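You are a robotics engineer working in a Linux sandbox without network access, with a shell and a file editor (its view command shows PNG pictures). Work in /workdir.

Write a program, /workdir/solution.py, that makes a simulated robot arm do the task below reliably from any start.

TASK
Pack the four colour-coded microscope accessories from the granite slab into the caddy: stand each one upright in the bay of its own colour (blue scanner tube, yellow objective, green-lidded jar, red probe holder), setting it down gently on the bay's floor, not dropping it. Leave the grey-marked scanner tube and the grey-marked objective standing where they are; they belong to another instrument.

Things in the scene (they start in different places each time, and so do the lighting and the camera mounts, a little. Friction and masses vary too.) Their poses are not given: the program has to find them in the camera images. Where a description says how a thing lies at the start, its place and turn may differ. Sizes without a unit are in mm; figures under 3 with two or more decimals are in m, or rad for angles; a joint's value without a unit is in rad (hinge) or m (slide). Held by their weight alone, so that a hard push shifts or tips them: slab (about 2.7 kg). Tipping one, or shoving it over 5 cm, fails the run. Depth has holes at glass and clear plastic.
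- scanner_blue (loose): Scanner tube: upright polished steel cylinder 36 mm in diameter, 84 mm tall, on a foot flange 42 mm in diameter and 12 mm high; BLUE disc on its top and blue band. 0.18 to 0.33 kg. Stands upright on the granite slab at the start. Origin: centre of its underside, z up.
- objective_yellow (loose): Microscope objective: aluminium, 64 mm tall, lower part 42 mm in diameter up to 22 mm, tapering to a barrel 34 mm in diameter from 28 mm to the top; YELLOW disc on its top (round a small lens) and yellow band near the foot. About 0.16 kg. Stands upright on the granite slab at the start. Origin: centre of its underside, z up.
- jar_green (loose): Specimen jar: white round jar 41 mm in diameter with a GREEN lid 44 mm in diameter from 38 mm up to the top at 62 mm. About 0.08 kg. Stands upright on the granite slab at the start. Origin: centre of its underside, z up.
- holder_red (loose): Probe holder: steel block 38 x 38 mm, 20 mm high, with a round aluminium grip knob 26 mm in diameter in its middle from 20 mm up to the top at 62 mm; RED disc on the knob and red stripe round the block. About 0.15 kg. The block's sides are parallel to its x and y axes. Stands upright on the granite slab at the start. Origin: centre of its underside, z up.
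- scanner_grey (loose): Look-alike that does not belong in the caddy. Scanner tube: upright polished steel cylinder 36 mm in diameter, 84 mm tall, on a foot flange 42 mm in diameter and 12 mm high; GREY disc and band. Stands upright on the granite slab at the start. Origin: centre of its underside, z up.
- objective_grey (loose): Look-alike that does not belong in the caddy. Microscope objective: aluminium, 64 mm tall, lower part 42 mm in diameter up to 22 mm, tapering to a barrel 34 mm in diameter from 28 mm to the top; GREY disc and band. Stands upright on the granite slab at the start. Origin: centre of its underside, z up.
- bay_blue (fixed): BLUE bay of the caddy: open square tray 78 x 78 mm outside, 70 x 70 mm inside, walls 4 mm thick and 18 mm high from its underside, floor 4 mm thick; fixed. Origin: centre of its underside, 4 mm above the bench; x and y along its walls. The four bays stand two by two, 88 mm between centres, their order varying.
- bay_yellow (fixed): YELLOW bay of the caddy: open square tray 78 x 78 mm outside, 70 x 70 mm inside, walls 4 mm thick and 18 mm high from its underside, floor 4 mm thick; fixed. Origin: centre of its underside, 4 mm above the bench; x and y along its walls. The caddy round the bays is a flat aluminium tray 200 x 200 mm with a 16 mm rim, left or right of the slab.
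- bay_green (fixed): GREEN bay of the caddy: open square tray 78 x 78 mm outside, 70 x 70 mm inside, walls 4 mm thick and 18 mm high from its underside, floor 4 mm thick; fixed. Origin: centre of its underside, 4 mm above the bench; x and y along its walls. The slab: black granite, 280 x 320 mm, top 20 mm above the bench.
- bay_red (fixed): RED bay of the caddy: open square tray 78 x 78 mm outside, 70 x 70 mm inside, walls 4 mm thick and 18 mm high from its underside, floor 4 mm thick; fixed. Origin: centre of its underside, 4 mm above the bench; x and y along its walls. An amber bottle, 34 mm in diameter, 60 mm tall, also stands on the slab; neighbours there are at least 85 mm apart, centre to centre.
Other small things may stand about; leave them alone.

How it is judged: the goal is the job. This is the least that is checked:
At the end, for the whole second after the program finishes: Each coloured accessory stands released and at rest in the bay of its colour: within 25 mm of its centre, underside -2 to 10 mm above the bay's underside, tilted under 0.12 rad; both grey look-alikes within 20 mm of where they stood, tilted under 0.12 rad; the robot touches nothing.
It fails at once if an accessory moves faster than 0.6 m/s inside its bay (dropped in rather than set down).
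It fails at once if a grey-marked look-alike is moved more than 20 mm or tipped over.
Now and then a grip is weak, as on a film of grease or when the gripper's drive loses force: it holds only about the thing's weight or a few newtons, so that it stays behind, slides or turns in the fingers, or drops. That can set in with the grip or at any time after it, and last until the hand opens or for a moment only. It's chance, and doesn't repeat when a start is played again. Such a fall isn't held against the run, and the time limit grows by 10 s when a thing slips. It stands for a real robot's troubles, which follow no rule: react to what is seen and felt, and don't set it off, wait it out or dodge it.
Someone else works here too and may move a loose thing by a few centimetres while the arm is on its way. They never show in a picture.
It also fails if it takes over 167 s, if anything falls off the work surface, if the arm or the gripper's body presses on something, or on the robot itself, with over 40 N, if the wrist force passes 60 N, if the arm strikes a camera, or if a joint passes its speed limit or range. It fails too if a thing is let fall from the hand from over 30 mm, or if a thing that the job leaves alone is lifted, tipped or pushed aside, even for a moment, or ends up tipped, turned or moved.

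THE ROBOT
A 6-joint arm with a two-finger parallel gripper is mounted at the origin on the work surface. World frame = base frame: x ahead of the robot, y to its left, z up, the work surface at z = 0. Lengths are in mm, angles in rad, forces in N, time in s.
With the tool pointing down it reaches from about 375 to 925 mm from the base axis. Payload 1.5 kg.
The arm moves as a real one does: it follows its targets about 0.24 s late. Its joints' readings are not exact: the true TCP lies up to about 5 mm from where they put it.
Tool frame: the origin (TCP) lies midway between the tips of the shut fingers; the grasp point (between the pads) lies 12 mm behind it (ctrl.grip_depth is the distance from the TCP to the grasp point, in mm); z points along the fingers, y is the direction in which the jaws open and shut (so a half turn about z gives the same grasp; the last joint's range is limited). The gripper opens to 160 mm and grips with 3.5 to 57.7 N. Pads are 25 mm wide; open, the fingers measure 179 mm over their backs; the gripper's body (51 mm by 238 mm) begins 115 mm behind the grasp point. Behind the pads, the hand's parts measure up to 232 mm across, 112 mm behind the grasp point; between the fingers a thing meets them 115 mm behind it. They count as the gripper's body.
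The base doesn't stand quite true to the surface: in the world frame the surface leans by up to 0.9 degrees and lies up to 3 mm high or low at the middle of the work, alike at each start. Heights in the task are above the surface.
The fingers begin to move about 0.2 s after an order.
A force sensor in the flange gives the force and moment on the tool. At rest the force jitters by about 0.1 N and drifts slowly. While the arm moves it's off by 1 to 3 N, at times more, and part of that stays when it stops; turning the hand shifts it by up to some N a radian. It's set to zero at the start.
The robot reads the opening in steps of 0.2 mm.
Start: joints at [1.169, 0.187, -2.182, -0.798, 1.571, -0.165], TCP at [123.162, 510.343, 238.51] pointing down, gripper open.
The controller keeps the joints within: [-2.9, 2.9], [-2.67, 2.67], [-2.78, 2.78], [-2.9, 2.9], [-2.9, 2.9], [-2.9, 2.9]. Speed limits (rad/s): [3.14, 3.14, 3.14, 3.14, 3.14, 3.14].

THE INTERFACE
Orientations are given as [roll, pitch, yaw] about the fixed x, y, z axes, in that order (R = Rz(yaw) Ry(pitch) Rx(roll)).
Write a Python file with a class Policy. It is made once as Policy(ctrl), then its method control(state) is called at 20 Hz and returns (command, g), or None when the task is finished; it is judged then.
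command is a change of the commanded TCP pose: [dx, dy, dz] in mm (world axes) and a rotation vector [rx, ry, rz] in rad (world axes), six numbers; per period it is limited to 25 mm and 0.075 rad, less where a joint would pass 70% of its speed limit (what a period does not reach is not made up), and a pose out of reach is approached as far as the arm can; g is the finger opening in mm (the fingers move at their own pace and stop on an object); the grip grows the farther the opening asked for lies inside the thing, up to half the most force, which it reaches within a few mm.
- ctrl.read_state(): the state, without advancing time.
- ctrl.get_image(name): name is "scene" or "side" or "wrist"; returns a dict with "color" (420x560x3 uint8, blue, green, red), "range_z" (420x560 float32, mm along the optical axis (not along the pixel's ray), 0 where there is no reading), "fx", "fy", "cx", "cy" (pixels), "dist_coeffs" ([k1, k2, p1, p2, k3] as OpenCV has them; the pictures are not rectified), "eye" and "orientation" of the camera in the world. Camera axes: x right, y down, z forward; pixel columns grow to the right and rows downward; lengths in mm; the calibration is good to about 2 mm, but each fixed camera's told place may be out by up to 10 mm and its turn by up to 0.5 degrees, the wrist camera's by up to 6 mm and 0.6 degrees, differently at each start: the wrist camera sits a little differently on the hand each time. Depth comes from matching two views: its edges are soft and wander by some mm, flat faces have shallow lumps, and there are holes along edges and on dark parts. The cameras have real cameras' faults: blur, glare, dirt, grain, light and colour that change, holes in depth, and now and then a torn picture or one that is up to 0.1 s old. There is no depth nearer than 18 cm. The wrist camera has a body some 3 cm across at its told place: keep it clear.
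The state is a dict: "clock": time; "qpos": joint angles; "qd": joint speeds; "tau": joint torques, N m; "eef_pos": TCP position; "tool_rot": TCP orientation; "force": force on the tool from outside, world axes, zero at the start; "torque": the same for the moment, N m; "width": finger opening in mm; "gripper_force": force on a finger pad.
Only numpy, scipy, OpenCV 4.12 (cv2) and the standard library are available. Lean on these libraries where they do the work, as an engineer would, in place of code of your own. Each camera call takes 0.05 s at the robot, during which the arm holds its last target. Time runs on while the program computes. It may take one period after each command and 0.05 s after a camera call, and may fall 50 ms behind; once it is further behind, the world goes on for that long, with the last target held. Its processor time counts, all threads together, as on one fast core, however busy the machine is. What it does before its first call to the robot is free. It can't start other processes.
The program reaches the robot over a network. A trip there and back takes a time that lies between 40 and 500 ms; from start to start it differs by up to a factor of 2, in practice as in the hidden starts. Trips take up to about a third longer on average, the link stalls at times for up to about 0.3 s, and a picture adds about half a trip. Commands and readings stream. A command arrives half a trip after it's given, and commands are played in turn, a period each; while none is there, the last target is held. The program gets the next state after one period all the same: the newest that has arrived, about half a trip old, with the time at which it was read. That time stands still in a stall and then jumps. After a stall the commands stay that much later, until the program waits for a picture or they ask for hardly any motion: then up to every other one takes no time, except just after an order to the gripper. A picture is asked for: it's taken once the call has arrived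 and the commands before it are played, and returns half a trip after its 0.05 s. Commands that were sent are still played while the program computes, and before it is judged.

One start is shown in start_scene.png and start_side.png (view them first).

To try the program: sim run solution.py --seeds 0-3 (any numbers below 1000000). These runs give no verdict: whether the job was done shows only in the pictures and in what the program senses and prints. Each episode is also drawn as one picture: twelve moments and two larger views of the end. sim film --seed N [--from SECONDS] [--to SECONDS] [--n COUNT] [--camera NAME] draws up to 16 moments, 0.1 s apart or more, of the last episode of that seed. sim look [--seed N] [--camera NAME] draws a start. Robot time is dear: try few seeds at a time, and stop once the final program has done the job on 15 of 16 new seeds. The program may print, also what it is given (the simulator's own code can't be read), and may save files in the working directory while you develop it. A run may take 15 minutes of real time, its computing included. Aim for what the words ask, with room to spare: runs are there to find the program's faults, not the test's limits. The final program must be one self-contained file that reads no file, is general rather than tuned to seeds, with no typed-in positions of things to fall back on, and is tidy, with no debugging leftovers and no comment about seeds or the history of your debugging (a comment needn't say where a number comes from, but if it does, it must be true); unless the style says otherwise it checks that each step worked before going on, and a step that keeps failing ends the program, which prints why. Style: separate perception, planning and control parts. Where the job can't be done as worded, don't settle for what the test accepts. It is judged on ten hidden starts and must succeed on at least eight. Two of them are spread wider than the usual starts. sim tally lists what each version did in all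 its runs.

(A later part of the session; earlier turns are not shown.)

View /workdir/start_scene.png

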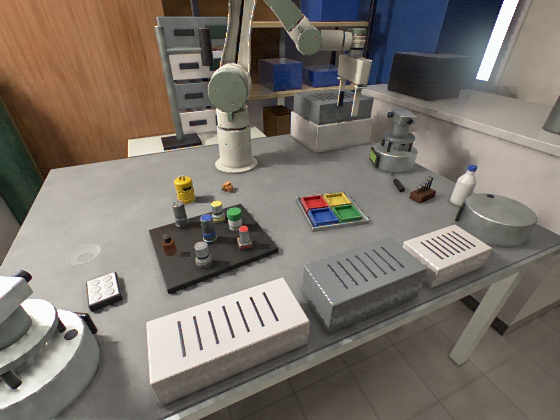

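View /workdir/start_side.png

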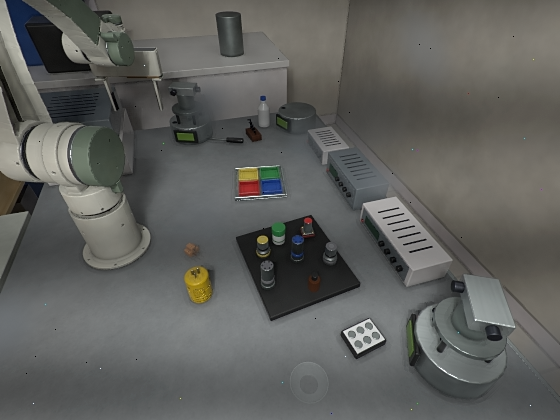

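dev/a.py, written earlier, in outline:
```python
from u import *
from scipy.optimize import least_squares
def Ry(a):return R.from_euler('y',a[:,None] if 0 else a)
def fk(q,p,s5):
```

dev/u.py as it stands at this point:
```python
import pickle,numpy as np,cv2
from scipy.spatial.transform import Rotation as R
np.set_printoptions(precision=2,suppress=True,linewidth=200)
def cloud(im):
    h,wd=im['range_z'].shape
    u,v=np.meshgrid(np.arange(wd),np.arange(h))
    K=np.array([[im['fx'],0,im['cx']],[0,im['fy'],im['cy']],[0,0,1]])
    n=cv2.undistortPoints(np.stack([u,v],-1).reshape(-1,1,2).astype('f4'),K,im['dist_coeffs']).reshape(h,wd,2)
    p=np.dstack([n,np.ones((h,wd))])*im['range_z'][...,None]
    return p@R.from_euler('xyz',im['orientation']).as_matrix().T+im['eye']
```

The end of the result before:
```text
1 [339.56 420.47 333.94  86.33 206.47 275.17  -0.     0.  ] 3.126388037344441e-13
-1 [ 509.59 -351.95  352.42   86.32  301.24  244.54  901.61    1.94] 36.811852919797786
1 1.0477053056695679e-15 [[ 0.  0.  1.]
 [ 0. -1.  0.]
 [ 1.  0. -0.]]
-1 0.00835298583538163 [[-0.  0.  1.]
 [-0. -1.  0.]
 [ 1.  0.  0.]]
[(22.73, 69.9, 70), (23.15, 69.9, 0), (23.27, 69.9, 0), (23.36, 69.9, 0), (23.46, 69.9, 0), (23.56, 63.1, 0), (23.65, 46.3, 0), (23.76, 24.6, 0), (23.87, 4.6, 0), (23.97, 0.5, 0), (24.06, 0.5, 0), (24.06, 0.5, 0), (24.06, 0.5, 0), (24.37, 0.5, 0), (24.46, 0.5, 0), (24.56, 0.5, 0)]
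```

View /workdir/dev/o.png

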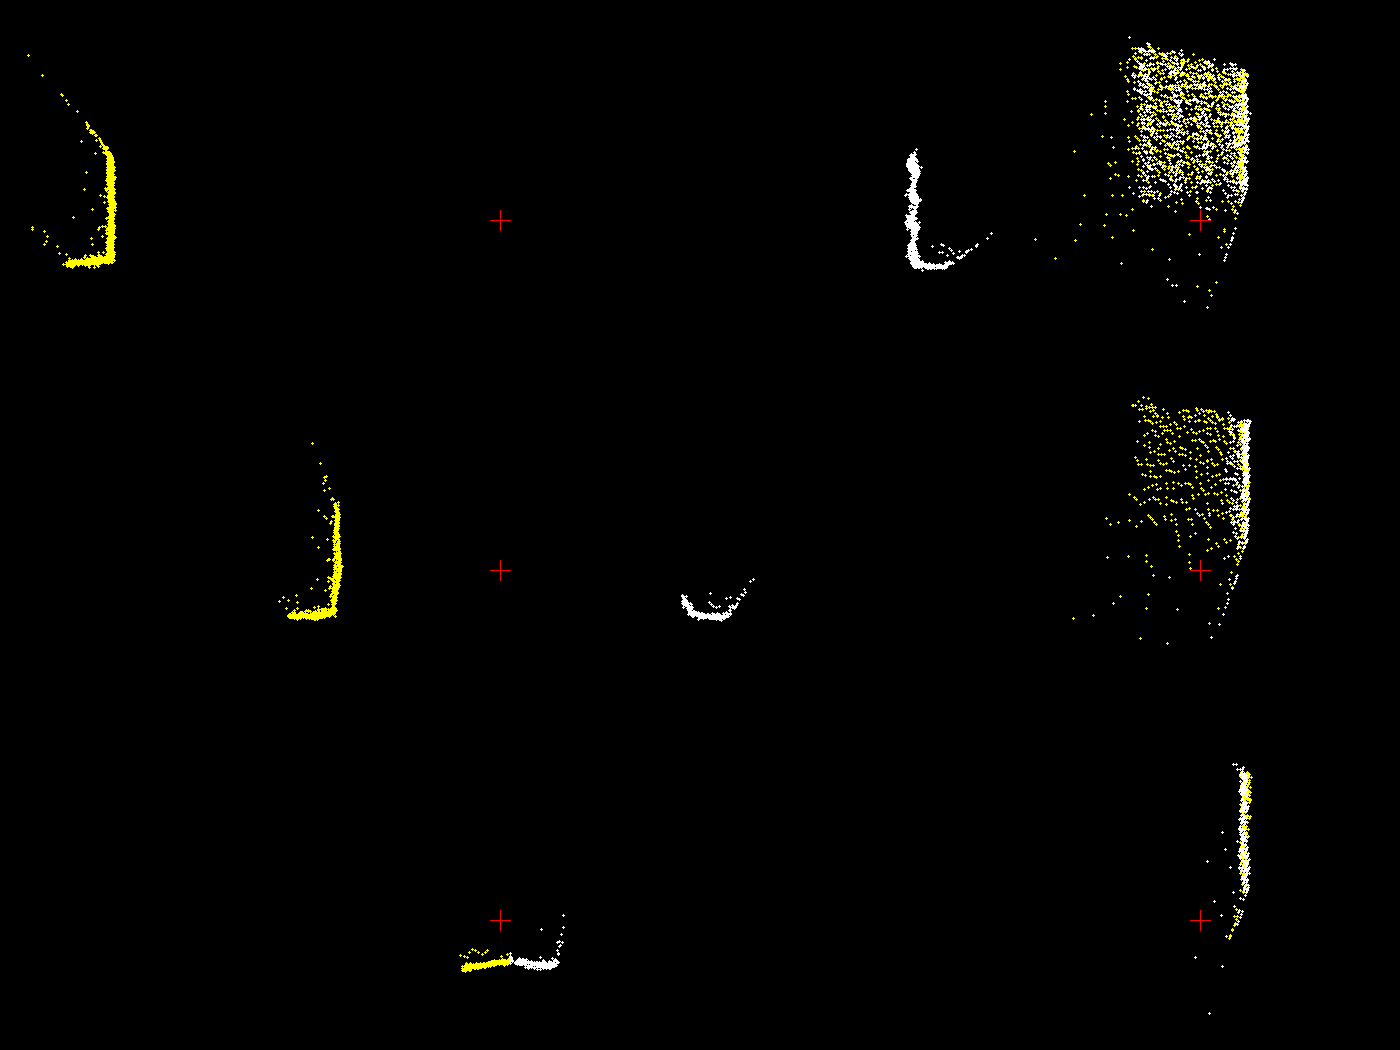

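```bash
cd /workdir; cat > solution.py <<'E'
"""Pack four colour-coded microscope accessories from a slab into a caddy.

Perception turns pictures into a model of the scene, planning chooses grasps and
routes in that model, control streams them to the arm, and Policy runs the job,
checking each step. Lengths are in mm, angles in rad, forces in N.

A hand pose is [x, y, z, yaw, tilt]: the jaw axis stays level, and tilt leans
the hand about it towards the camera's side.
"""
from dataclasses import dataclass, field

import cv2
import numpy as np
from scipy.optimize import least_squares, linear_sum_assignment
from scipy.spatial.transform import Rotation

UP = np.array([0.0, 0.0, 1.0])


@dataclass(frozen=True)
class Kind:
    name: str
    colour: str
    height: float
    radius: float        # of the upper part, where it is gripped
    foot: float          # largest radius
    profile: tuple       # (from, to, radius) of its sections along the axis
    square: bool = False  # the lowest section is a square block


KINDS = (
    Kind("scanner tube", "blue", 84, 18, 21, ((0, 12, 21), (12, 84, 18))),
    Kind("objective", "yellow", 64, 17, 21, ((0, 22, 21), (22, 28, 19), (28, 64, 17))),
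    Kind("jar", "green", 62, 22, 22, ((0, 38, 20.5), (38, 62, 22))),
    Kind("probe holder", "red", 62, 13, 27, ((0, 20, 19), (20, 62, 13)), square=True),
)
COLOURS = tuple(kind.colour for kind in KINDS)
SLAB_TOP, BAY_FLOOR, BAY_RIM = 20.0, 8.0, 22.0      # above the bench
BAY_SIZE, BAY_PITCH = 78.0, 88.0
MAX_OPENING, PAD_HALF_WIDTH, FINGER_THICKNESS = 160.0, 12.5, 9.5
MIN_RANGE = 180.0


class Failure(Exception):
    """The job cannot go on."""


class Retry(Exception):
    """A step did not work; the hand is empty and the accessory can be tried again."""


def wrap(angle, period=2 * np.pi):
    return (angle + period / 2) % period - period / 2


def distance(a, b):
    """Horizontal distance between points."""
    return np.linalg.norm(np.asarray(a)[..., :2] - np.asarray(b)[..., :2], axis=-1)


def rotation(pose):
    pose = np.asarray(pose)
    roll = np.full(pose.shape[:-1], np.pi)
    return Rotation.from_euler("xyz", np.stack([roll, pose[..., 4], pose[..., 3]], -1))


def disc(radius):
    size = 2 * int(round(radius)) + 1
    return cv2.getStructuringElement(cv2.MORPH_ELLIPSE, (size, size))


# ============================================================== perception

def chroma(bgr, colour):
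    """How strongly each pixel shows a colour; about 0 for greys."""
    b, g, r = np.moveaxis(bgr.astype(np.float32), -1, 0)
    if colour == "blue":
        return np.minimum(b - r, 3 * (b - g) + 20)
    if colour == "yellow":
        return np.minimum(r, g) - b - np.abs(r - g) / 2
    if colour == "green":
        return np.minimum(g - r, 2 * (g - b))
    return r - np.maximum(g, b) - np.abs(g - b)


def colour_strength(bgr, colour):
    return float(np.percentile(chroma(bgr, colour), 93)) if len(bgr) else 0.0


class View:
    """One picture with its pixels placed in the world."""
    _rays = {}

    def __init__(self, camera, image, shift=0.0):
        self.colour, self.range = image["color"], image["range_z"]
        self.matrix = np.array([[image["fx"], 0, image["cx"]], [0, image["fy"], image["cy"]], [0, 0, 1]])
        self.distortion = np.asarray(image["dist_coeffs"], float)
        self.axes = Rotation.from_euler("xyz", image["orientation"]).as_matrix()
        self.eye = np.asarray(image["eye"]) + shift
        if camera not in self._rays:
            rows, cols = self.range.shape
            pixels = np.dstack(np.meshgrid(np.arange(cols), np.arange(rows))).astype(np.float32)
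            flat = cv2.undistortPoints(pixels.reshape(-1, 1, 2), self.matrix, self.distortion)
            self._rays[camera] = np.dstack([flat.reshape(rows, cols, 2), np.ones((rows, cols), np.float32)])
        rays = cv2.transform(self._rays[camera], self.axes)
        self.points = rays * self.range[..., None] + self.eye.astype(np.float32)
        self.valid = self.range > 0
        farthest = cv2.dilate(self.range, None)
        nearest = cv2.erode(np.where(self.valid, self.range, np.float32(1e4)), None)
        self.solid = self.valid & (farthest - nearest < 0.04 * self.range)   # not on a smeared edge
        self.bench = self.height = None

    def fit_bench(self, guess=None):
        """Fit the bench's plane, using the slab's top as well once there is a guess."""
        points = self.points[::4, ::4][self.solid[::4, ::4]]
        reach = distance(points, (0, 0))
        points = points[(np.abs(points[:, 2]) < 45) & (reach > 200) & (reach < 850)]
        if len(points) < 300:
            return False
        terms = np.c_[points[:, :2], np.ones(len(points))]
        plane = np.array([0, 0, np.percentile(points[:, 2], 35)]) if guess is None else guess
        for band in (9, 7, 5, 3, 2.5):
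            above = points[:, 2] - terms @ plane
            step = SLAB_TOP * (above > SLAB_TOP / 2) * (guess is not None)
            near = np.abs(above - step) < band
            if near.sum() < 200:
                return False
            plane = np.linalg.lstsq(terms[near], (points[:, 2] - step)[near], rcond=None)[0]
        self.bench = plane
        self.height = self.points[..., 2] - self.bench_z(self.points)
        return True

    def bench_z(self, xy):
        xy = np.asarray(xy)
        return xy[..., 0] * self.bench[0] + xy[..., 1] * self.bench[1] + self.bench[2]

    def rectify(self, grid, height):
        """Colour and measured height seen in the direction of each cell of a level grid."""
        xy = grid.centres()
        local = (np.dstack([xy, self.bench_z(xy) + height]) - self.eye) @ self.axes
        ahead = local[..., 2] > np.hypot(local[..., 0], local[..., 1]) / 1.3
        local[~ahead] = UP
        pixels = cv2.projectPoints(local.reshape(-1, 3), np.zeros(3), np.zeros(3), self.matrix, self.distortion)[0]
        pixels = pixels.reshape(*grid.shape, 2).astype(np.float32)
        pixels[~ahead] = -1
        measured = np.where(self.valid, self.height, height).astype(np.float32)
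        return (cv2.remap(self.colour, pixels, None, cv2.INTER_LINEAR),
                cv2.remap(measured, pixels, None, cv2.INTER_NEAREST, borderValue=1e3))


class Grid:
    """A level grid of square cells, indexed [x, y]."""

    def __init__(self, low, high, cell):
        self.low, self.cell = np.asarray(low, float), cell
        self.shape = tuple(np.ceil((np.asarray(high) - self.low) / cell).astype(int))

    def index(self, points):
        cells = ((np.asarray(points)[..., :2] - self.low) // self.cell).astype(int)
        return tuple(np.clip(cells[..., k], 0, self.shape[k] - 1) for k in (0, 1))

    def position(self, cells):
        return self.low + (np.asarray(cells) + 0.5) * self.cell

    def centres(self):
        return self.position(np.moveaxis(np.indices(self.shape), 0, -1))


def clusters(points, gap):
    """Indices of the groups of points that hang together when seen from above."""
    if len(points) == 0:
        return []
    grid = Grid(points[:, :2].min(0) - 10, points[:, :2].max(0) + 10, 2.0)
    cells = grid.index(points)
    filled = np.zeros(grid.shape, np.uint8)
    filled[cells] = 1
    count, labels = cv2.connectedComponents(cv2.dilate(filled, disc(gap / 4)))
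    labels = labels[cells]
    return [np.flatnonzero(labels == k) for k in np.flatnonzero(np.bincount(labels, minlength=count) >= 50)]


def locate_work(views):
    """Rough centres of the slab and the caddy from the fixed cameras."""
    grid = Grid((100, -750), (850, 750), 6.0)
    reach = distance(grid.centres(), (0, 0))
    dark, painted = 0.0, 0.0
    for view in views:
        colour, height = view.rectify(grid, SLAB_TOP - 4)
        grey = colour.max(-1).astype(np.float32)
        bench = np.median(grey[np.abs(height) < 6])
        dark = dark + np.clip(1.6 - 1.6 * grey / bench, 0, 0.6) * (height < 45) + 0.5 * (np.abs(height - SLAB_TOP) < 8)
        shown = np.dstack([chroma(colour, name) > 10 + 0.12 * grey for name in COLOURS])
        painted = painted + (shown & (height < 45)[..., None]).astype(np.float32)

    def peak(score):
        score = cv2.GaussianBlur(score.astype(np.float32), (0, 0), 3) * ((reach > 330) & (reach < 800))
        return grid.position(np.unravel_index(score.argmax(), grid.shape))

    caddy = peak(np.sqrt(np.maximum(cv2.blur(painted, (29, 29)), 0)).sum(-1))
    slab = peak(cv2.blur(dark * (distance(grid.centres(), caddy) > 130), (47, 47)))
    return slab, caddy


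def camera_shift(points):
    """Correction of the wrist camera's place, from tool-frame points on the wide-open pads."""
    faces, fronts, tips = [], [], []
    for side in (-1, 1):
        finger = points[(np.abs(points - (0, side * MAX_OPENING / 2, -15)) < (28, 20, 28)).all(1)]
        if len(finger) < 120:
            return None
        face = side * np.percentile(side * finger[:, 1], 30)
        front = np.percentile(finger[:, 0], 88)
        pad = finger[(np.abs(finger[:, 1] - face) < 1.5) & (np.abs(finger[:, 0] - front + 11) < 9)]
        if len(pad) < 60:
            return None
        faces.append(face)
        fronts.append(front)
        tips.append(np.percentile(pad[:, 2], 97))
    shift = np.array([PAD_HALF_WIDTH - np.mean(fronts), -np.mean(faces), -np.mean(tips)])
    plausible = abs(faces[1] - faces[0] - MAX_OPENING) < 5 and np.abs(shift).max() < 11
    return shift if plausible else None


def find_bays(view, near):
    """Floor centre of each bay and the caddy's yaw, or None unless the view fits the caddy."""
    grid = Grid(near - 170, near + 170, 1.5)
    colour, _ = view.rectify(grid, BAY_RIM - 2)
    centres, turns = [], []
    for name in COLOURS:
        strength = cv2.medianBlur(chroma(colour, name), 3)
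        level = max(15, 0.35 * np.percentile(strength, 98))
        mask = cv2.morphologyEx(np.uint8(strength > level), cv2.MORPH_OPEN, disc(1))
        outlines = cv2.findContours(mask, cv2.RETR_EXTERNAL, cv2.CHAIN_APPROX_SIMPLE)[0]
        if not outlines:
            return None
        outline = max(outlines, key=lambda o: cv2.contourArea(cv2.convexHull(o)))
        centre, size, turn = cv2.minAreaRect(grid.position(outline[:, 0, ::-1]).astype(np.float32))
        if np.abs(np.array(size) - BAY_SIZE).max() > 12:
            return None
        centres.append(complex(*centre))
        turns.append(np.radians(turn))
    middle = np.mean(centres)
    spokes = np.array(centres) - middle
    corner = np.angle(np.sum(spokes ** 4)) / 4
    quarters = np.round((np.angle(spokes) - corner) / (np.pi / 2))
    fitted = middle + BAY_PITCH / np.sqrt(2) * np.exp(1j * (corner + quarters * np.pi / 2))
    if np.abs(fitted - centres).max() > 5:
        return None
    bays = {name: np.array([c.real, c.imag, view.bench_z((c.real, c.imag)) + BAY_FLOOR])
            for name, c in zip(COLOURS, fitted)}
    return bays, corner + np.pi / 4


@dataclass(eq=False)
class Thing:
    """Something seen in the scene; kind is the accessory whose shape it has, if any."""
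    kind: Kind
    base: np.ndarray            # centre of the underside
    top: np.ndarray
    strength: float = 0.0       # of its kind's colour
    spin: float = None          # yaw of a square block

    @property
    def axis(self):
        return (self.top - self.base) / np.linalg.norm(self.top - self.base)

    @property
    def lean(self):
        return float(np.arccos(np.clip(self.axis[2], -1, 1)))


def block_spin(points, centre):
    """Yaw of a square block from points on its upper face."""
    spokes = (points[:, 0] - centre[0]) + 1j * (points[:, 1] - centre[1])
    corners = spokes[(np.abs(spokes) > 21) & (np.abs(spokes) < 28)]
    if len(corners) < 15:
        return None
    return float(np.angle(np.sum((corners / np.abs(corners)) ** 4)) / 4 + np.pi / 4)


def find_standing(view):
    """Upright things whose whole round top shows in a wrist view."""
    tall = view.points[view.solid & (view.height > 52) & (view.height < 125)]
    points, heights, colours = view.points[view.valid], view.height[view.valid], view.colour[view.valid]
    things = []
    for members in clusters(tall, gap=8):
        group = tall[members]
        if np.ptp(group[:, :2], axis=0).max() > 62:
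            continue
        rough = group.mean(0)
        close = (np.abs(points[:, 0] - rough[0]) < 48) & (np.abs(points[:, 1] - rough[1]) < 48)
        near, height = points[close], heights[close]
        top_z = np.median(group[group[:, 2] > np.percentile(group[:, 2], 92) - 4, 2])
        lid = near[(np.abs(near[:, 2] - top_z) < 2.5) & (distance(near, rough) < 32)]
        if len(lid) < 40:
            continue
        hull = cv2.convexHull(lid[:, :2].copy())
        centre, radius = cv2.minEnclosingCircle(hull)
        if cv2.contourArea(hull) < 0.78 * np.pi * radius ** 2:
            continue
        spread = distance(near, centre)
        around = height[(spread > 28) & (spread < 35) & (height < 30)]
        if len(around) < 20:
            continue
        floor = min((0.0, BAY_FLOOR, SLAB_TOP), key=lambda level: abs(level - np.median(around)))
        base = np.r_[centre, view.bench_z(centre) + floor]
        thing = Thing(None, base, np.r_[centre, top_z])
        misfit = {kind: max(abs(top_z - base[2] - kind.height) / 9, abs(radius - kind.radius) / 2.2) for kind in KINDS}
        kind = min(misfit, key=misfit.get)
        if misfit[kind] < 1:
            thing.kind = kind
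            if abs(top_z - base[2] - kind.height) > 3:
                thing.base[2] = top_z - kind.height
            own = (spread < kind.radius + 5) & (height > floor + 4)
            thing.strength = colour_strength(colours[close][own], kind.colour)
            if kind.square:
                thing.spin = block_spin(near[np.abs(near[:, 2] - base[2] - kind.profile[0][1]) < 3], centre)
        things.append(thing)
    return things


def surface_distance(points, kind, base, axis):
    """Signed distance of points from an accessory's surface; a block is taken to have a level edge."""
    along = (points - base) @ axis
    radial = points - base - along[:, None] * axis
    side = np.cross(axis, UP) + (1e-9, 0, 0)
    side /= np.linalg.norm(side)
    gaps = []
    for k, (start, end, radius) in enumerate(kind.profile):
        if kind.square and k == 0:
            out = np.maximum(np.abs(radial @ side), np.abs(radial @ np.cross(axis, side))) - radius
        else:
            out = np.linalg.norm(radial, axis=1) - radius
        past = np.maximum(start - along, along - end)
        gaps.append(np.hypot(np.maximum(out, 0), np.maximum(past, 0)) + np.minimum(np.maximum(out, past), 0))
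    return np.min(gaps, axis=0)


def fit_fallen(points, colours, kind):
    """Best pose of an accessory in any attitude for a group of points, and the mean misfit."""
    sample = points[:: max(1, len(points) // 350)].astype(float)
    middle = sample.mean(0) - 0.7 * kind.radius * UP

    def pose(x):
        axis = np.array([np.sin(x[3]) * np.cos(x[4]), np.sin(x[3]) * np.sin(x[4]), np.cos(x[3])])
        return x[:3] - axis * kind.height / 2, axis

    heading = np.linalg.svd(sample[:, :2] - middle[:2], full_matrices=False)[2][0]
    fits = []
    for lean in (np.pi / 2, 0.5):
        for turn in np.arctan2(heading[1], heading[0]) + np.arange(4) * np.pi / 2:
            fit = least_squares(lambda x: surface_distance(sample, kind, *pose(x)), np.r_[middle, lean, turn],
                                loss="soft_l1", x_scale=(1, 1, 1, 0.03, 0.03), max_nfev=20, ftol=1e-3)
            base, axis = pose(fit.x)
            misfit = float(np.mean(np.minimum(np.abs(fit.fun), 6)))
            if kind.colour == "green":      # the jar is nearly symmetrical: its lid tells its ends apart
                lid = (points - base) @ axis > kind.profile[-1][0]
                green = chroma(colours, "green") > 20
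                misfit += 0.0 if green[lid].sum() > 0.5 * max(lid.sum(), 1) and green[lid].mean() > green.mean() else 2.0
            fits.append((misfit, base, axis))
    misfit, base, axis = min(fits, key=lambda fit: fit[0])
    return Thing(kind, base, base + axis * kind.height, colour_strength(colours, kind.colour)), misfit


def held_top(view, grip_point, kind):
    """Height of a held accessory's top, or None while that is too near the camera to be measured."""
    points = view.points[view.solid]
    points = points[(distance(points, grip_point) < kind.radius - 4) & (points[:, 2] > grip_point[2] - 25)]
    return float(np.median(points[:, 2])) if len(points) > 150 else None


class Scene:
    """What is known of the work: a height map, the things in it and the bays."""
    UNSEEN_HEIGHT = 110.0       # assumed where no camera has measured, as under glass

    def __init__(self):
        self.grid = Grid((-100, -850), (950, 850), 4.0)
        self.xy = self.grid.centres()
        self.heights = np.full(self.grid.shape, -np.inf, np.float32)
        self.things = []
        self.bench = self.bays = self.caddy_yaw = None

    def bench_z(self, xy):
        return float(self.bench @ (xy[0], xy[1], 1))

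    def rasterise(self, points):
        heights = np.full(self.grid.shape, -np.inf, np.float32)
        np.maximum.at(heights, self.grid.index(points), points[:, 2])
        return heights

    def add_surroundings(self, view):
        """Enter what a fixed camera sees below the level at which the arm starts."""
        points = np.dstack([view.points[..., :2], view.height])[view.solid]
        points = points[(points[:, 2] > -30) & (points[:, 2] < 200) & (distance(points, (0, 0)) > 150)]
        self.heights = np.maximum(self.heights, self.rasterise(points))

    def update(self, view):
        """Enter a wrist view; returns the things that showed in it."""
        self.bench = view.bench
        fresh = self.rasterise(view.points[view.solid & (view.height > -15)])
        seen = np.isfinite(fresh)
        self.heights[seen] = fresh[seen]
        found = find_standing(view)
        cost = np.array([[min(distance(new.top, old.top) + 45 * (new.kind is not old.kind), 65) for old in self.things]
                         for new in found]).reshape(len(found), len(self.things))
        pairs = {i: self.things[j] for i, j in zip(*linear_sum_assignment(np.sqrt(cost))) if cost[i, j] < 65}
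        for i, new in enumerate(found):
            old = pairs.get(i)
            if old is None:
                self.things.append(new)
            elif new.kind is not None or old.kind is None:
                old.strength = max(old.strength * (old.kind is new.kind), new.strength)
                old.kind, old.base, old.top = new.kind, new.base, new.top
                old.spin = old.spin if new.spin is None else new.spin
                found[i] = old
        self.things = [thing for thing in self.things if thing in found or not self.vacated(thing, fresh)]
        return found

    def vacated(self, thing, heights):
        """Whether a view's height map shows bare floor where a thing was."""
        cells = heights[self.footprint(thing, 10)]
        return np.mean(np.isfinite(cells) & (cells < thing.top[2] - 30)) > 0.6

    def footprint(self, thing, radius):
        mask = np.zeros(self.grid.shape, np.uint8)
        base, top = (tuple(int(k) for k in self.grid.index(end))[::-1] for end in (thing.base, thing.top))
        cv2.line(mask, base, top, 1)
        return cv2.dilate(mask, disc(radius / self.grid.cell)) > 0

    def accessory(self, kind):
        """The thing of this shape that clearly bears its colour, or None."""
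        ranked = sorted((t for t in self.things if t.kind is kind), key=lambda t: -t.strength)
        if ranked and ranked[0].strength > max([30] + [1.5 * t.strength for t in ranked[1:]]):
            return ranked[0]
        return None

    def without(self, thing):
        """The height map as it would be with a thing taken away."""
        heights = self.heights.copy()
        floor = min(thing.base[2], thing.top[2]) - thing.kind.radius * np.sin(thing.lean)
        heights[self.footprint(thing, thing.kind.foot + 7)] = floor
        return heights

    def remove(self, thing):
        self.heights = self.without(thing)
        self.things = [other for other in self.things if other is not thing]

    def obstacles(self, target=None):
        """Height map of everything but the target, with hidden parts filled in."""
        heights = self.heights.copy() if target is None else self.without(target)
        unseen = np.isinf(heights)
        heights[unseen] = 0
        heights[cv2.morphologyEx(np.uint8(unseen), cv2.MORPH_OPEN, disc(3)) > 0] = self.UNSEEN_HEIGHT
        for thing in self.things:
            if thing is not target:
                mask = self.footprint(thing, thing.kind.foot if thing.kind else 20)
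                heights[mask] = np.maximum(heights[mask], thing.top[2])
        return heights

    def find_fallen(self, view, kind, before):
        """The accessory among what has appeared since the height map was `before`, or None."""
        floor = cv2.dilate(np.maximum(before, -10), None)
        points, colours = view.points[view.solid], view.colour[view.solid]
        new = (points[:, 2] > floor[self.grid.index(points)] + 6) & (view.height[view.solid] > 8)
        for thing in self.things:
            new &= distance(points, thing.top) > (thing.kind.foot if thing.kind else 20) + 3
        points, colours = points[new], colours[new]
        fits = []
        for members in clusters(points, gap=8):
            sides = cv2.minAreaRect(points[members, :2].copy())[1]
            if len(members) > 300 and min(sides) > 20 and 40 < max(sides) < kind.height + 30:
                fits.append(fit_fallen(points[members], colours[members], kind))
        fits = [fit for fit in fits if fit[1] < 1.6 and fit[0].strength > 15]
        return min(fits, key=lambda fit: fit[1])[0] if fits else None


# ================================================================ planning

# Link lengths, identified from the robot's joint and TCP readings.
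SHOULDER_HEIGHT, UPPER_ARM, FOREARM, SIDE_OFFSET, WRIST_LINK, TOOL_LENGTH = 339.56, 420.47, 333.94, 86.33, 206.47, 275.17
JOINT_LIMITS = np.array([2.9, 2.67, 2.78, 2.9, 2.9, 2.9])
FLANGE_TO_TOOL = Rotation.from_matrix([[0, 0, 1], [0, -1, 0], [1, 0, 0]])
GRIP_BELOW_TOP = 20.0       # from an accessory's top to the point gripped
SLIDE_ROOM = 36.0           # kept free under a carried accessory: more than it can slide in the fingers
INNER_REACH = 385.0


def joints(poses):
    """Joint angles for hand poses, and whether the arm can take each pose clear of its own base."""
    poses = np.atleast_2d(poses)
    tool = rotation(poses)
    wrist = poses[:, :3] - TOOL_LENGTH * tool.apply(UP)
    radial = np.sqrt(np.maximum(wrist[:, 0] ** 2 + wrist[:, 1] ** 2 - SIDE_OFFSET ** 2, 1))
    q1 = np.arctan2(wrist[:, 1], wrist[:, 0]) - np.arctan2(SIDE_OFFSET, radial)
    pitch, q5, q6 = (Rotation.from_rotvec(-q1[:, None] * UP) * tool * FLANGE_TO_TOOL).as_euler("YZX").T
    q6 = q1 - poses[:, 3] + wrap(q6 - q1 + poses[:, 3])
    out = radial - WRIST_LINK * np.sin(pitch)
    up = wrist[:, 2] - SHOULDER_HEIGHT - WRIST_LINK * np.cos(pitch)
    cosine = (out ** 2 + up ** 2 - UPPER_ARM ** 2 - FOREARM ** 2) / (2 * UPPER_ARM * FOREARM)
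    bend = np.arccos(np.clip(cosine, -1, 1))
    q2 = np.arctan2(out, up) - np.arctan2(FOREARM * np.sin(bend), UPPER_ARM + FOREARM * np.cos(bend))
    q = np.c_[q1, q2, -bend, pitch - q2 - bend, q5 + np.pi / 2, q6]
    clear = (out > np.where(up > -40, 110, 190)) & (up > -150)
    return q, (np.abs(q) < JOINT_LIMITS - (0.1, 0.1, 0.005, 0.1, 0.1, 0.2)).all(1) & (cosine < 0.97) & clear


def raised(pose, rise):
    return pose + np.r_[0, 0, rise, 0, 0]


def backed_off(pose, length):
    return pose - np.r_[length * rotation(pose).apply(UP), 0, 0]


def viewpoint(xy, z, yaw):
    """An upright pose above a point, or as near as the arm reaches."""
    reach = np.linalg.norm(xy[:2])
    return np.r_[np.asarray(xy[:2]) * np.clip(reach, INNER_REACH - 10, 850) / reach, z, yaw, 0]


def obstacle_points(scene, heights, centre):
    """Points on the obstacles round a place, at their tops and down their sides."""
    spread = distance(scene.xy, centre)
    floor = scene.bench_z(centre)
    keep = (spread < 70) | ((spread < 280) & (heights > floor + 30 + 0.2 * (spread - 70)))
    points = np.c_[scene.xy[keep], heights[keep]]
    tall = points[points[:, 2] > floor + 50][::2]
    return np.vstack([points, tall * (1, 1, 0.65)])


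def crowding(pose, opening, points):
    """Penalty for the hand's nearness to obstacles on its way in to a pose; infinite if it may touch."""
    x, y, z = ((points - pose[:3]) @ rotation(pose).as_matrix()).T
    parts = (  # distance outside the part along x and y, its lower end, the gap needed and the gap wanted
        (np.abs(x) - PAD_HALF_WIDTH, np.abs(np.abs(y) - (opening + FINGER_THICKNESS) / 2) - FINGER_THICKNESS / 2, 0, 2, 28),
        (np.abs(x) - 27, np.abs(y) - 120, -123, 10, 35),      # the gripper's body
        (np.abs(x - 60) - 45, np.abs(y) - 30, -175, 15, 35),  # the camera
    )
    penalty = 0.0
    for out_x, out_y, end, needed, wanted in parts:
        gap = np.sqrt(np.min(np.maximum(out_x, 0) ** 2 + np.maximum(out_y, 0) ** 2 + np.maximum(z - end, 0) ** 2))
        penalty += np.inf if gap < needed else max(wanted - gap, 0) ** 2 / 40
    return penalty


@dataclass
class Grasp:
    kind: Kind
    pose: np.ndarray
    opening: float
    inset: float            # from the TCP back to the point gripped
    upright_tilt: float     # the hand's tilt at which the accessory stands upright
    spin: float             # a square block's yaw relative to the hand's, if known

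    def pose_for(self, base, yaw):
        """The hand's pose when the accessory stands on a point."""
        pose = np.r_[base + (self.kind.height - GRIP_BELOW_TOP) * UP, yaw, self.upright_tilt]
        return backed_off(pose, -self.inset)


def plan_grasp(scene, thing, yaw_now):
    """The reachable grasp with most room round the hand, for a thing standing, leaning or lying."""
    kind, lean = thing.kind, thing.lean
    point = thing.top - GRIP_BELOW_TOP * thing.axis
    points = obstacle_points(scene, scene.obstacles(thing), point)
    if lean < 0.1:
        options = [(yaw_now + turn, tilt, tilt) for turn in np.arange(-18, 18) * np.pi / 18 for tilt in (0, 0.2, -0.2)]
        insets = (12.0,)
    else:       # the hand shares the lean between picking up and setting down
        heading = np.arctan2(thing.axis[1], thing.axis[0])
        tilts = [tilt for tilt in lean / 2 + np.arange(-3, 4) * 0.1 if max(tilt, lean - tilt) < 1.1]
        options = [(heading + k * np.pi, (-1) ** k * tilt, (-1) ** k * (tilt - lean)) for k in range(-2, 3) for tilt in tilts]
        insets = (8.0, 5.0, 2.0)
    best, least = None, np.inf
    for yaw, tilt, upright in sorted(options, key=lambda option: abs(option[1])):
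        for inset in insets:
            for slack in (30, 14):
                cost = abs(yaw - yaw_now) + 25 * (tilt ** 2 + upright ** 2) + 0.3 * (30 - slack) + 1.5 * (12 - inset)
                if cost >= least:
                    continue
                pose = backed_off(np.r_[point, yaw, tilt], -inset)
                if joints([pose, backed_off(pose, 60), raised(pose, 60)])[1].all():
                    opening = 2 * kind.radius + slack
                    cost += crowding(pose, opening, points)
                    if cost < least:
                        spin = 0.0 if lean >= 0.1 else None if thing.spin is None else thing.spin - yaw
                        best, least = Grasp(kind, pose, opening, inset, upright, spin), cost
    if best is None:
        raise Retry("there is no room to grip it")
    return best


def plan_placement(scene, grasp, bay):
    """The hand's pose for standing the accessory in its bay, a square block parallel to the walls."""
    points = obstacle_points(scene, scene.obstacles(), bay)
    yaw_now = grasp.pose[3]
    if grasp.kind.square and grasp.spin is not None:
        turns = wrap(scene.caddy_yaw - grasp.spin - yaw_now, np.pi / 2) + np.arange(-3, 4) * np.pi / 2
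    else:
        turns = np.arange(-14, 15) * np.pi / 12
    best, least = None, np.inf
    for turn in sorted(turns, key=abs):
        pose = grasp.pose_for(bay, yaw_now + turn)
        if 2 * abs(turn) < least and joints([pose, backed_off(pose, 60), raised(pose, 60)])[1].all():
            cost = 2 * abs(turn) + crowding(pose, 2 * grasp.kind.radius + 20, points)
            if cost < least:
                best, least = pose, cost
    return best


def plan_route(scene, start, goal, radius, hang):
    """Poses along a short, low curve from above start to above goal.

    Everything within `radius` of the curve stays `hang` below the TCP. Going round
    things rather than over them keeps a load from falling far, or on to them.
    """
    heights = scene.obstacles()
    cell = scene.grid.cell
    body = int(260 / cell)
    needed = np.maximum(cv2.dilate(heights, disc(radius / cell)) + hang, cv2.dilate(heights, np.ones((body, body))) - 95)
    t = np.linspace(0, 1, 41)[:, None]
    chord = goal[:2] - start[:2]
    normal = np.array([-chord[1], chord[0]])
    inner = min(INNER_REACH, np.linalg.norm(start[:2]), np.linalg.norm(goal[:2]))
    routes = []
    for first in np.linspace(-0.6, 0.6, 9):
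        for second in np.linspace(-0.6, 0.6, 9):
            route = start + t * (goal - start)
            route[:, :2] += 3 * t * (1 - t) * ((1 - t) * first + t * second) * normal
            route[:, :2] *= np.maximum(1, inner / distance(route, (0, 0)))[:, None]
            travelled = np.r_[0, np.cumsum(distance(route[1:], route[:-1]))]
            z = np.maximum(needed[scene.grid.index(route)], goal[2])
            z = np.maximum.accumulate(np.r_[max(z[0], start[2]), z[1:]][::-1])[::-1]
            route[:, 2] = np.maximum.accumulate(z + 0.7 * travelled) - 0.7 * travelled
            routes.append((travelled[-1] + 3 * route[0, 2] + 2 * route[:, 2].mean(), route))
    routes.sort(key=lambda entry: entry[0])
    return next((route for _, route in routes if joints(route)[1].all()), routes[0][1])


# ================================================================= control

class Arm:
    """Motion primitives: generators that yield one command a period."""
    PERIOD = 0.05
    TURN_SPEED, JOINT_SPEED = 1.2, 1.7
    LONGEST_DELAY = 1.3     # from giving a command to reading its effect

    def __init__(self):
        self.state = self.pose = self.attitude = None     # pose and attitude are the commanded ones
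        self.opening = MAX_OPENING

    def adopt_measured_pose(self):
        self.attitude = Rotation.from_euler("xyz", self.state["tool_rot"])
        x_axis = self.attitude.apply((1, 0, 0))
        turn = self.state["qpos"][0] - self.state["qpos"][5]
        yaw = turn + wrap(np.arctan2(x_axis[1], x_axis[0]) - turn)
        self.pose = np.r_[self.state["eef_pos"], yaw, -np.arcsin(x_axis[2])]

    def step(self, pose):
        attitude = rotation(pose)
        command = np.r_[pose[:3] - self.pose[:3], (attitude * self.attitude.inv()).as_rotvec()]
        self.pose, self.attitude = np.array(pose), attitude
        return command

    def hold(self, periods=1):
        for _ in range(periods):
            yield np.zeros(6)

    def follow(self, poses, speed, stop=None, ramp=0.4):
        """Stream a path with gentle ends; returns False if `stop` cut it short."""
        path = np.vstack([self.pose, poses])
        if len(path) == 2:
            path = np.linspace(*path, 12)
        steps = np.diff(path, axis=0)
        times = np.r_[0, np.cumsum(np.max([np.linalg.norm(steps[:, :3], axis=1) / speed,
                                           np.linalg.norm(steps[:, 3:], axis=1) / self.TURN_SPEED,
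                                           np.abs(np.diff(joints(path)[0], axis=0)).max(1) / self.JOINT_SPEED], axis=0))]
        if times[-1] < 1e-3:
            return True
        ramp = min(ramp, np.sqrt(ramp * times[-1]))
        window = np.hanning(int(ramp / self.PERIOD) + 3)[1:-1]
        progress = np.cumsum(np.convolve(np.ones(int(times[-1] / self.PERIOD) + 1), window))
        for moment in progress / progress[-1] * times[-1]:
            if stop is not None and stop():
                return False
            yield self.step(np.array([np.interp(moment, times, column) for column in path.T]))
        return True

    def settle(self, stop=None):
        """Wait until the arm rests; returns False if `stop` came true meanwhile."""
        for waited in range(int(3 * self.LONGEST_DELAY / self.PERIOD)):
            if stop is not None and stop():
                return False
            turned = (Rotation.from_euler("xyz", self.state["tool_rot"]) * self.attitude.inv()).magnitude()
            arrived = np.linalg.norm(self.state["eef_pos"] - self.pose[:3]) < 0.8 and turned < 0.006
            if np.abs(self.state["qd"]).max() < 0.025 and (arrived or waited * self.PERIOD > self.LONGEST_DELAY):
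                break
            yield from self.hold()
        return True

    def arrive(self):
        """Come to rest in free space, making up for whatever the arm fell short by."""
        goal = self.pose
        for _ in range(3):
            yield from self.settle()
            if np.linalg.norm(self.state["eef_pos"] - goal[:3]) < 1.5:
                return
            self.adopt_measured_pose()
            yield from self.follow(goal, 100)
        yield from self.settle()
        self.adopt_measured_pose()

    def set_opening(self, opening, speed=200.0):
        """Move the fingers and wait until they have got there or stopped on something."""
        closing = opening < self.opening
        while self.opening != opening:
            stride = speed * self.PERIOD
            self.opening = float(np.clip(opening, self.opening - stride, self.opening + stride))
            yield from self.hold()
        for _ in range(int(self.LONGEST_DELAY / self.PERIOD)):
            if abs(self.state["width"] - opening) < 1.5 or (closing and self.state["gripper_force"] > 20):
                break
            yield from self.hold()

    def pressing(self, limit):
        """A test for whether the force on the tool has changed by more than a limit since now."""
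        rest = np.array(self.state["force"])
        return lambda: np.linalg.norm(self.state["force"] - rest) > limit

    def touch_down(self, lowest, stop):
        """Creep down until the load is felt to land; returns whether it was.

        The command never leads the measured height by much, which bounds the force
        however late the readings come.
        """
        rest = []
        for _ in range(4):
            rest.append(self.state["force"][2])
            yield from self.hold()
        lead, stride, waited = 3.0, 0.4, 0
        offset = self.pose[2] - self.state["eef_pos"][2]
        while waited * self.PERIOD < self.LONGEST_DELAY and not stop():
            measured = self.state["eef_pos"][2] + offset
            if self.state["force"][2] - np.mean(rest) > 4.0:
                yield self.step(raised(self.pose, max(measured - self.pose[2], 0)))
                return True
            z = min(self.pose[2], max(self.pose[2] - stride, measured - lead, lowest))
            waited = waited + 1 if self.pose[2] - z < 0.02 else 0
            yield self.step(raised(self.pose, z - self.pose[2]))
        return False


# ================================================================= the job

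class Policy:
    SURVEY_HEIGHT, HOVER_HEIGHT = 215.0, 140.0
    TRAVEL_SPEED, CARRY_SPEED, VERTICAL_SPEED, APPROACH_SPEED = 330.0, 180.0, 130.0, 50.0
    ATTEMPTS = 5

    def __init__(self, ctrl):
        self.ctrl = ctrl
        self.arm, self.scene = Arm(), Scene()
        self.shift = None           # correction of the wrist camera's place, tool frame
        self.slab = self.caddy = None
        self.lost = {}              # kind -> (where it left the hand, the height map then)
        self.job = self.run()

    def control(self, state):
        self.arm.state = state
        try:
            return next(self.job), self.arm.opening
        except StopIteration:
            return None

    def say(self, text):
        print(f"[{self.arm.state['clock']:5.1f} s] {text}")

    def run(self):
        self.arm.adopt_measured_pose()
        try:
            yield from self.survey()
            order = sorted(KINDS, key=lambda kind: -distance(self.scene.bays[kind.colour], self.slab))
            for _ in range(3):
                for kind in order:
                    yield from self.pack(kind)
                order = yield from self.inspect()
                if not order:
                    self.say("all four accessories stand in their bays")
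                    return
            raise Failure("the caddy does not pass its final check")
        except Failure as failure:
            self.say(f"giving up: {failure}")

    # ---- looking

    def wrist_view(self):
        """A wrist picture of the resting arm's surroundings, the hand itself masked out."""
        for _ in range(4):
            image = self.ctrl.get_image("wrist")
            tool = Rotation.from_euler("xyz", self.arm.state["tool_rot"])
            tcp = self.arm.state["eef_pos"]
            if self.shift is None:
                view = View("wrist", image)
                self.shift = camera_shift((view.points[view.valid] - tcp) @ tool.as_matrix())
            if self.shift is not None:
                view = View("wrist", image, tool.apply(self.shift))
                near = view.valid & (view.range < 250)
                x, y, z = ((view.points[near] - tcp) @ tool.as_matrix()).T
                across = np.abs(y) - self.arm.state["width"] / 2
                view.valid[near] = ~((z < 14) & (np.abs(x) < 30) & (across > -3) & (across < 22))
                view.solid &= view.valid
                if view.fit_bench(self.scene.bench):
                    return view
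            yield from self.arm.hold(2)
        raise Failure("the wrist camera gives no usable picture")

    def look_from(self, pose, opening=None):
        """Go to a pose, take a picture and enter it; returns it and the things in it."""
        yield from self.travel(pose, opening)
        view = yield from self.wrist_view()
        return view, self.scene.update(view)

    def survey(self):
        """Find the bays and the four accessories."""
        views = [View(name, self.ctrl.get_image(name)) for name in ("scene", "side")]
        views = [view for view in views if view.fit_bench()]
        if not views:
            raise Failure("the fixed cameras do not show the bench")
        self.slab, self.caddy = locate_work(views)
        for view in views:
            self.scene.add_surroundings(view)

        yaw = np.arctan2(self.caddy[1], self.caddy[0])
        for height, turn in ((170, 0), (170, 0.8), (210, -0.8), (140, 0)):
            view, _ = yield from self.look_from(viewpoint(self.caddy, height, yaw + turn))
            caddy = find_bays(view, self.caddy)
            if caddy is not None:
                break
        else:
            raise Failure("the caddy's four bays were not found")
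        self.scene.bays, self.scene.caddy_yaw = caddy
        self.caddy = np.mean(list(self.scene.bays.values()), axis=0)[:2]

        yaw = np.arctan2(self.slab[1], self.slab[0])
        yield from self.look_from(viewpoint(0.6 * self.slab + 0.4 * self.caddy, self.SURVEY_HEIGHT, yaw))
        for turn in (0, 1.1, -1.1, 2.2):
            yield from self.look_from(viewpoint(self.slab, self.SURVEY_HEIGHT, yaw + turn))
            missing = [kind.name for kind in KINDS if self.scene.accessory(kind) is None]
            if not missing:
                return
        raise Failure(f"not found on the slab: {', '.join(missing)}")

    def search(self, kind):
        """Find an accessory that is not where it was thought to be, standing or not."""
        place, before = self.lost[kind]
        for centre in (place, place, self.caddy, self.slab, 1.35 * place[:2], 0.7 * place[:2]):
            yaw = np.arctan2(centre[1], centre[0])
            yaw += 1.2 if abs(self.arm.pose[3] - yaw) < 0.3 else 0
            view, _ = yield from self.look_from(viewpoint(centre, self.SURVEY_HEIGHT, yaw), MAX_OPENING)
            thing = self.scene.accessory(kind) or self.scene.find_fallen(view, kind, before)
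            if thing is not None:
                return thing
        raise Failure(f"the {kind.name} cannot be found again")

    def in_bay(self, thing):
        bay = self.scene.bays[thing.kind.colour]
        return thing.lean < 0.1 and distance(thing.base, bay) < 17 and abs(thing.base[2] - bay[2]) < 5

    def inspect(self):
        """Look over the caddy; returns the kinds that are not seen standing in their bays."""
        wrong = list(KINDS)
        yaw = np.arctan2(self.caddy[1], self.caddy[0])
        for turn in (np.clip(self.arm.pose[3] - yaw, -1.5, 1.5), 0.8, -0.8):
            _, seen = yield from self.look_from(viewpoint(self.caddy, 170, yaw + turn), MAX_OPENING)
            packed = [thing.kind for thing in seen if thing.kind is not None and self.in_bay(thing)]
            wrong = [kind for kind in wrong if kind not in packed]
            if not wrong:
                break
        return wrong

    # ---- moving

    def travel(self, pose, opening=None):
        """Take the empty hand to a pose, over everything on the way."""
        arm = self.arm
        if distance(arm.pose, pose) > 12 or np.abs(arm.pose[3:] - pose[3:]).max() > 0.05:
            span = max(arm.opening, opening or 0) / 2 + FINGER_THICKNESS
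            route = plan_route(self.scene, arm.pose, pose, radius=span + 20, hang=28)
            yield from arm.follow(route[0], self.VERTICAL_SPEED, ramp=0.25)
            arm.opening = opening or arm.opening
            yield from arm.follow(route[1:], self.TRAVEL_SPEED)
        arm.opening = opening or arm.opening
        yield from arm.follow(pose, self.VERTICAL_SPEED, ramp=0.25)
        yield from arm.arrive()

    def let_go(self, grasp):
        """Open the fingers and draw them back off the accessory."""
        yield from self.arm.set_opening(2 * grasp.kind.radius + 20, speed=80)
        if self.arm.state["width"] < 2 * grasp.kind.radius + 8:
            raise Failure("the gripper does not open")
        yield from self.arm.follow(backed_off(self.arm.pose, 60), self.VERTICAL_SPEED)

    # ---- handling one accessory

    def pack(self, kind):
        """Get one accessory into its bay, whatever it takes up to a few attempts."""
        for _ in range(self.ATTEMPTS):
            try:
                thing = self.scene.accessory(kind) or (yield from self.search(kind))
                if self.in_bay(thing):
                    return
                grasp, thing = yield from self.approach(thing)
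                yield from self.pick(grasp, thing)
                yield from self.place(grasp)
                self.say(f"the {kind.colour} {kind.name} stands in its bay")
                return
            except Retry as reason:
                self.say(f"{kind.name}: {reason}")
        raise Failure(f"the {kind.name} is not in its bay after {self.ATTEMPTS} attempts")

    def approach(self, thing):
        """Bring the open hand to just above an accessory, looking again until it is where it was expected."""
        kind = thing.kind
        if thing.lean >= 0.1:
            return (yield from self.approach_fallen(thing))
        self.lost[kind] = thing.top, self.scene.without(thing)
        grasp = plan_grasp(self.scene, thing, self.arm.pose[3])
        standoff = 65.0
        for _ in range(7):
            _, seen = yield from self.look_from(backed_off(grasp.pose, standoff), grasp.opening)
            if thing not in seen:
                if standoff > 100:
                    break
                standoff = 120.0
                continue
            expected, grasp = grasp, plan_grasp(self.scene, thing, self.arm.pose[3])
            moved = distance(expected.pose, grasp.pose)
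            if moved > 12:
                self.say(f"the {kind.name} has moved by {moved:.0f} mm")
            steady = np.abs(expected.pose[3:] - grasp.pose[3:]).max() < 0.05 and expected.opening == grasp.opening
            if standoff < 50 and steady and moved < 4:
                return grasp, thing
            standoff = 44.0 if steady and moved < 12 else 65.0
        if thing not in seen:
            self.scene.things = [other for other in self.scene.things if other is not thing]
        raise Retry("it could not be lined up with the hand")

    def approach_fallen(self, thing):
        """Measure a leaning or lying accessory from close by and bring the hand to it."""
        kind = thing.kind
        self.say(f"the {kind.name} leans by {np.degrees(thing.lean):.0f} degrees")
        middle = (thing.base + thing.top) / 2
        yaw = np.arctan2(middle[1], middle[0])
        for _ in range(3):
            view, _ = yield from self.look_from(viewpoint(middle, self.HOVER_HEIGHT, yaw), MAX_OPENING)
            thing = self.scene.find_fallen(view, kind, self.lost[kind][1])
            if thing is None:
                break
            previous, middle = middle, (thing.base + thing.top) / 2
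            if distance(previous, middle) < 5:
                grasp = plan_grasp(self.scene, thing, yaw)
                yield from self.travel(backed_off(grasp.pose, 60), grasp.opening)
                return grasp, thing
        raise Retry("it could not be measured where it lies")

    def pick(self, grasp, thing):
        """Slide the fingers round an accessory, grip it and lift it clear."""
        arm, diameter = self.arm, 2 * grasp.kind.radius
        above = arm.pose
        bumped = arm.pressing(9.0)
        yield from arm.follow(backed_off(grasp.pose, 42), self.APPROACH_SPEED, ramp=0.2)
        if not ((yield from arm.follow(grasp.pose, self.APPROACH_SPEED, bumped, ramp=0.25)) and (yield from arm.settle(bumped))):
            yield from arm.follow(above, self.VERTICAL_SPEED, ramp=0.1)
            raise Retry("the fingers met something on the way in")
        yield from arm.set_opening(diameter - 12, speed=70)
        yield from arm.hold(2)
        width, force = arm.state["width"], arm.state["gripper_force"]
        if abs(width - diameter) > 4 or force < 15:
            yield from self.let_go(grasp)
            raise Retry(f"the grip is no good (opening {width:.1f} mm, force {force:.1f} N)")
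        self.scene.remove(thing)
        self.lost[grasp.kind] = thing.top, self.scene.heights.copy()

    def dropped(self, kind):
        return self.arm.state["width"] < 2 * kind.radius - 7

    def check_held(self, grasp):
        """Raise Retry if the accessory has left the hand."""
        if self.dropped(grasp.kind):
            place = np.array(self.arm.state["eef_pos"])
            self.lost[grasp.kind] = place, self.lost[grasp.kind][1]
            yield from self.arm.follow(raised(self.arm.pose, 30), self.VERTICAL_SPEED)
            raise Retry("it slipped out of the fingers")

    def slide_in_hand(self, grasp):
        """How far the accessory may have slid down in the fingers, and whether that was measured."""
        view = yield from self.wrist_view()
        yield from self.arm.hold()
        yield from self.check_held(grasp)
        point = backed_off(self.arm.pose, grasp.inset)[:3]
        top = held_top(view, point, grasp.kind)
        if top is not None:
            return max(point[2] + GRIP_BELOW_TOP - top, 0.0), True
        depth = (point + GRIP_BELOW_TOP * UP - view.eye) @ view.axes[:, 2]
        return max(MIN_RANGE + 2 - depth, 2.0), False

    def set_down(self, grasp, pose, slide):
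        """Lower the accessory on to the floor on which it stands with the hand at `pose`, and let go."""
        arm = self.arm
        dropped = lambda: self.dropped(grasp.kind)
        yield from arm.follow(raised(pose, min(slide + 5, arm.pose[2] - pose[2])), self.APPROACH_SPEED + 20, dropped)
        yield from arm.settle(dropped)
        felt = yield from arm.touch_down(pose[2] - 5, dropped)
        yield from self.check_held(grasp)
        self.say(f"DBG touch {felt} at {arm.state['eef_pos'][2]-pose[2]:.1f} slide {slide:.1f}")
        if not felt:
            self.say(f"the {grasp.kind.name} has reached the floor's level without pressing on it")
        self.lost[grasp.kind] = pose[:3], self.lost[grasp.kind][1]
        yield from self.let_go(grasp)

    def place(self, grasp):
        """Carry the gripped accessory to its bay, stand it there and check that it stands."""
        arm, kind = self.arm, grasp.kind
        dropped = lambda: self.dropped(kind)
        bay = self.scene.bays[kind.colour]
        goal = plan_placement(self.scene, grasp, bay)
        if goal is None:
            yield from self.let_go(grasp)
            raise Failure(f"there is no room to stand the {kind.name} in its bay")
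        turning = abs(goal[4] - grasp.pose[4]) > 0.05

        if not turning:
            yield from arm.follow(raised(grasp.pose, 22), self.APPROACH_SPEED + 20, dropped)
            yield from arm.settle(dropped)
            slide, measured = yield from self.slide_in_hand(grasp)
            if measured and slide > 7:
                yield from self.set_down(grasp, grasp.pose, slide)
                raise Retry(f"it slid {slide:.0f} mm in the fingers as it was lifted")

        hang = goal[2] - bay[2] + SLIDE_ROOM
        route = plan_route(self.scene, arm.pose, goal, radius=80 if turning else 52, hang=hang)
        self.say(f"DBG route z {route[0,2]:.0f} {route[20,2]:.0f} {route[-1,2]:.0f} from {grasp.pose.round(2)} open {grasp.opening} to {goal.round(2)}")
        for leg, speed in ((route[0], self.VERTICAL_SPEED), (route[1:], self.CARRY_SPEED)):
            yield from arm.follow(leg, speed, dropped, ramp=0.5)
            yield from self.check_held(grasp)
        yield from arm.arrive()
        slide, _ = yield from self.slide_in_hand(grasp)
        yield from self.set_down(grasp, goal, slide)

        for turn in (0.0, 0.6):
            pose = np.r_[goal[:2], bay[2] + kind.height + 45, goal[3] - turn * np.sign(goal[3]), 0]
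            _, seen = yield from self.look_from(pose, 2 * kind.radius + 40)
            for thing in seen:
                if thing.kind is kind and self.in_bay(thing):
                    self.say(f"DBG off {(thing.base-bay).round(1)}")
                    return
        raise Retry("it does not stand in its bay")
E
cat > dev/rec.py <<'E'

import pickle as _pk, os as _os, traceback as _tb
class _Ctrl:
    def __init__(s,c): s.c=c; s.ims=[]; s.p=None
    def get_image(s,n):
        im=s.c.get_image(n); s.ims.append((n,im,s.p.arm.state,s.p.shift)); return im
_P=Policy
class Policy(_P):
    def __init__(s,c):
        s.rc=_Ctrl(c); _P.__init__(s,s.rc); s.rc.p=s; s.log=[]
    def control(s,st):
        try: r=_P.control(s,st)
        except Exception:
            print(_tb.format_exc()); r=None
        s.log.append((st,s.arm.pose.copy(),s.arm.opening))
        if r is None or st['clock']>165:
            print('shift',s.shift,'slab',s.slab,'caddy',s.caddy)
            tag='%d_%d'%tuple(s.rc.ims[0][1]['eye'][:2]*10)
            print('rec',tag)
            _pk.dump((s.log,s.rc.ims),open('/workdir/dev/rec_%s.pkl'%tag,'wb')); return None
        return r
E
cat > dev/go.sh <<'E'
cd /workdir; cat solution.py $2 dev/rec.py > dev/try.py; sim run dev/try.py --seeds $1
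E
cat > dev/a.py <<'E'
import sys,time;sys.path.insert(0,'.')
from u import *
from solution import *
d=pickle.load(open('dev/p0.pkl','rb'))
t=time.time()
vs=[View(n,d[n]) for n in('scene','side')];print([v.fit_bench() for v in vs],[v.bench for v in vs]);print(locate_work(vs),time.time()-t)
sc=Scene()
for v in vs: sc.add_surroundings(v)
log,ims=pickle.load(open('dev/p1.pkl','rb'))
sh=None
for w,st,_ in ims:
    Rt=R.from_euler('xyz',st['tool_rot']);v=View('wrist',w)
    if st['width']>150: sh=camera_shift((v.points[v.valid]-st['eef_pos'])@Rt.as_matrix());print('shift',sh)
    t=time.time()
    v=View('wrist',w,Rt.apply(sh));v.valid&=v.range>228;v.solid&=v.valid;v.fit_bench(sc.bench)
    f=find_standing(v);sc.update(v);print(time.time()-t)
    for x in sorted(f,key=lambda x:x.top[0]):print('  ',x.kind and x.kind.name,x.base,x.top[2].round(1),x.strength,x.spin)
    if st['eef_pos'][1]>100:
        b=find_bays(v,np.array([440,230.]));print(b);sc.bays,sc.caddy_yaw=b or (sc.bays,sc.caddy_yaw)
    q,ok=joints(np.r_[st['eef_pos'],st['tool_rot'][2],st['tool_rot'][1]]);print(q-st['qpos'],ok)
print(len(sc.things))
h=sc.obstacles();img=cv2.applyColorMap(np.uint8(np.clip(h*1.5+15,0,255)),cv2.COLORMAP_JET);img=cv2.resize(img,None,fx=3,fy=3,interpolation=0)
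for k in KINDS:
    t=time.time();th=sc.accessory(k);g=plan_grasp(sc,th,0.);t1=time.time();sc.remove(th);p=plan_placement(sc,g,sc.bays[k.colour]);t2=time.time()
    r=plan_route(sc,g.pose,p,52,p[2]-8+36);print(g.pose,g.opening,p,r[::10,2],t1-t,t2-t1,time.time()-t2)
    cv2.polylines(img,[np.int32((r[:,:2]-sc.grid.low)[:,::-1]*.75)],0,(255,255,255))
cv2.imwrite('dev/o.png',img)
E
python3 dev/a.py
```

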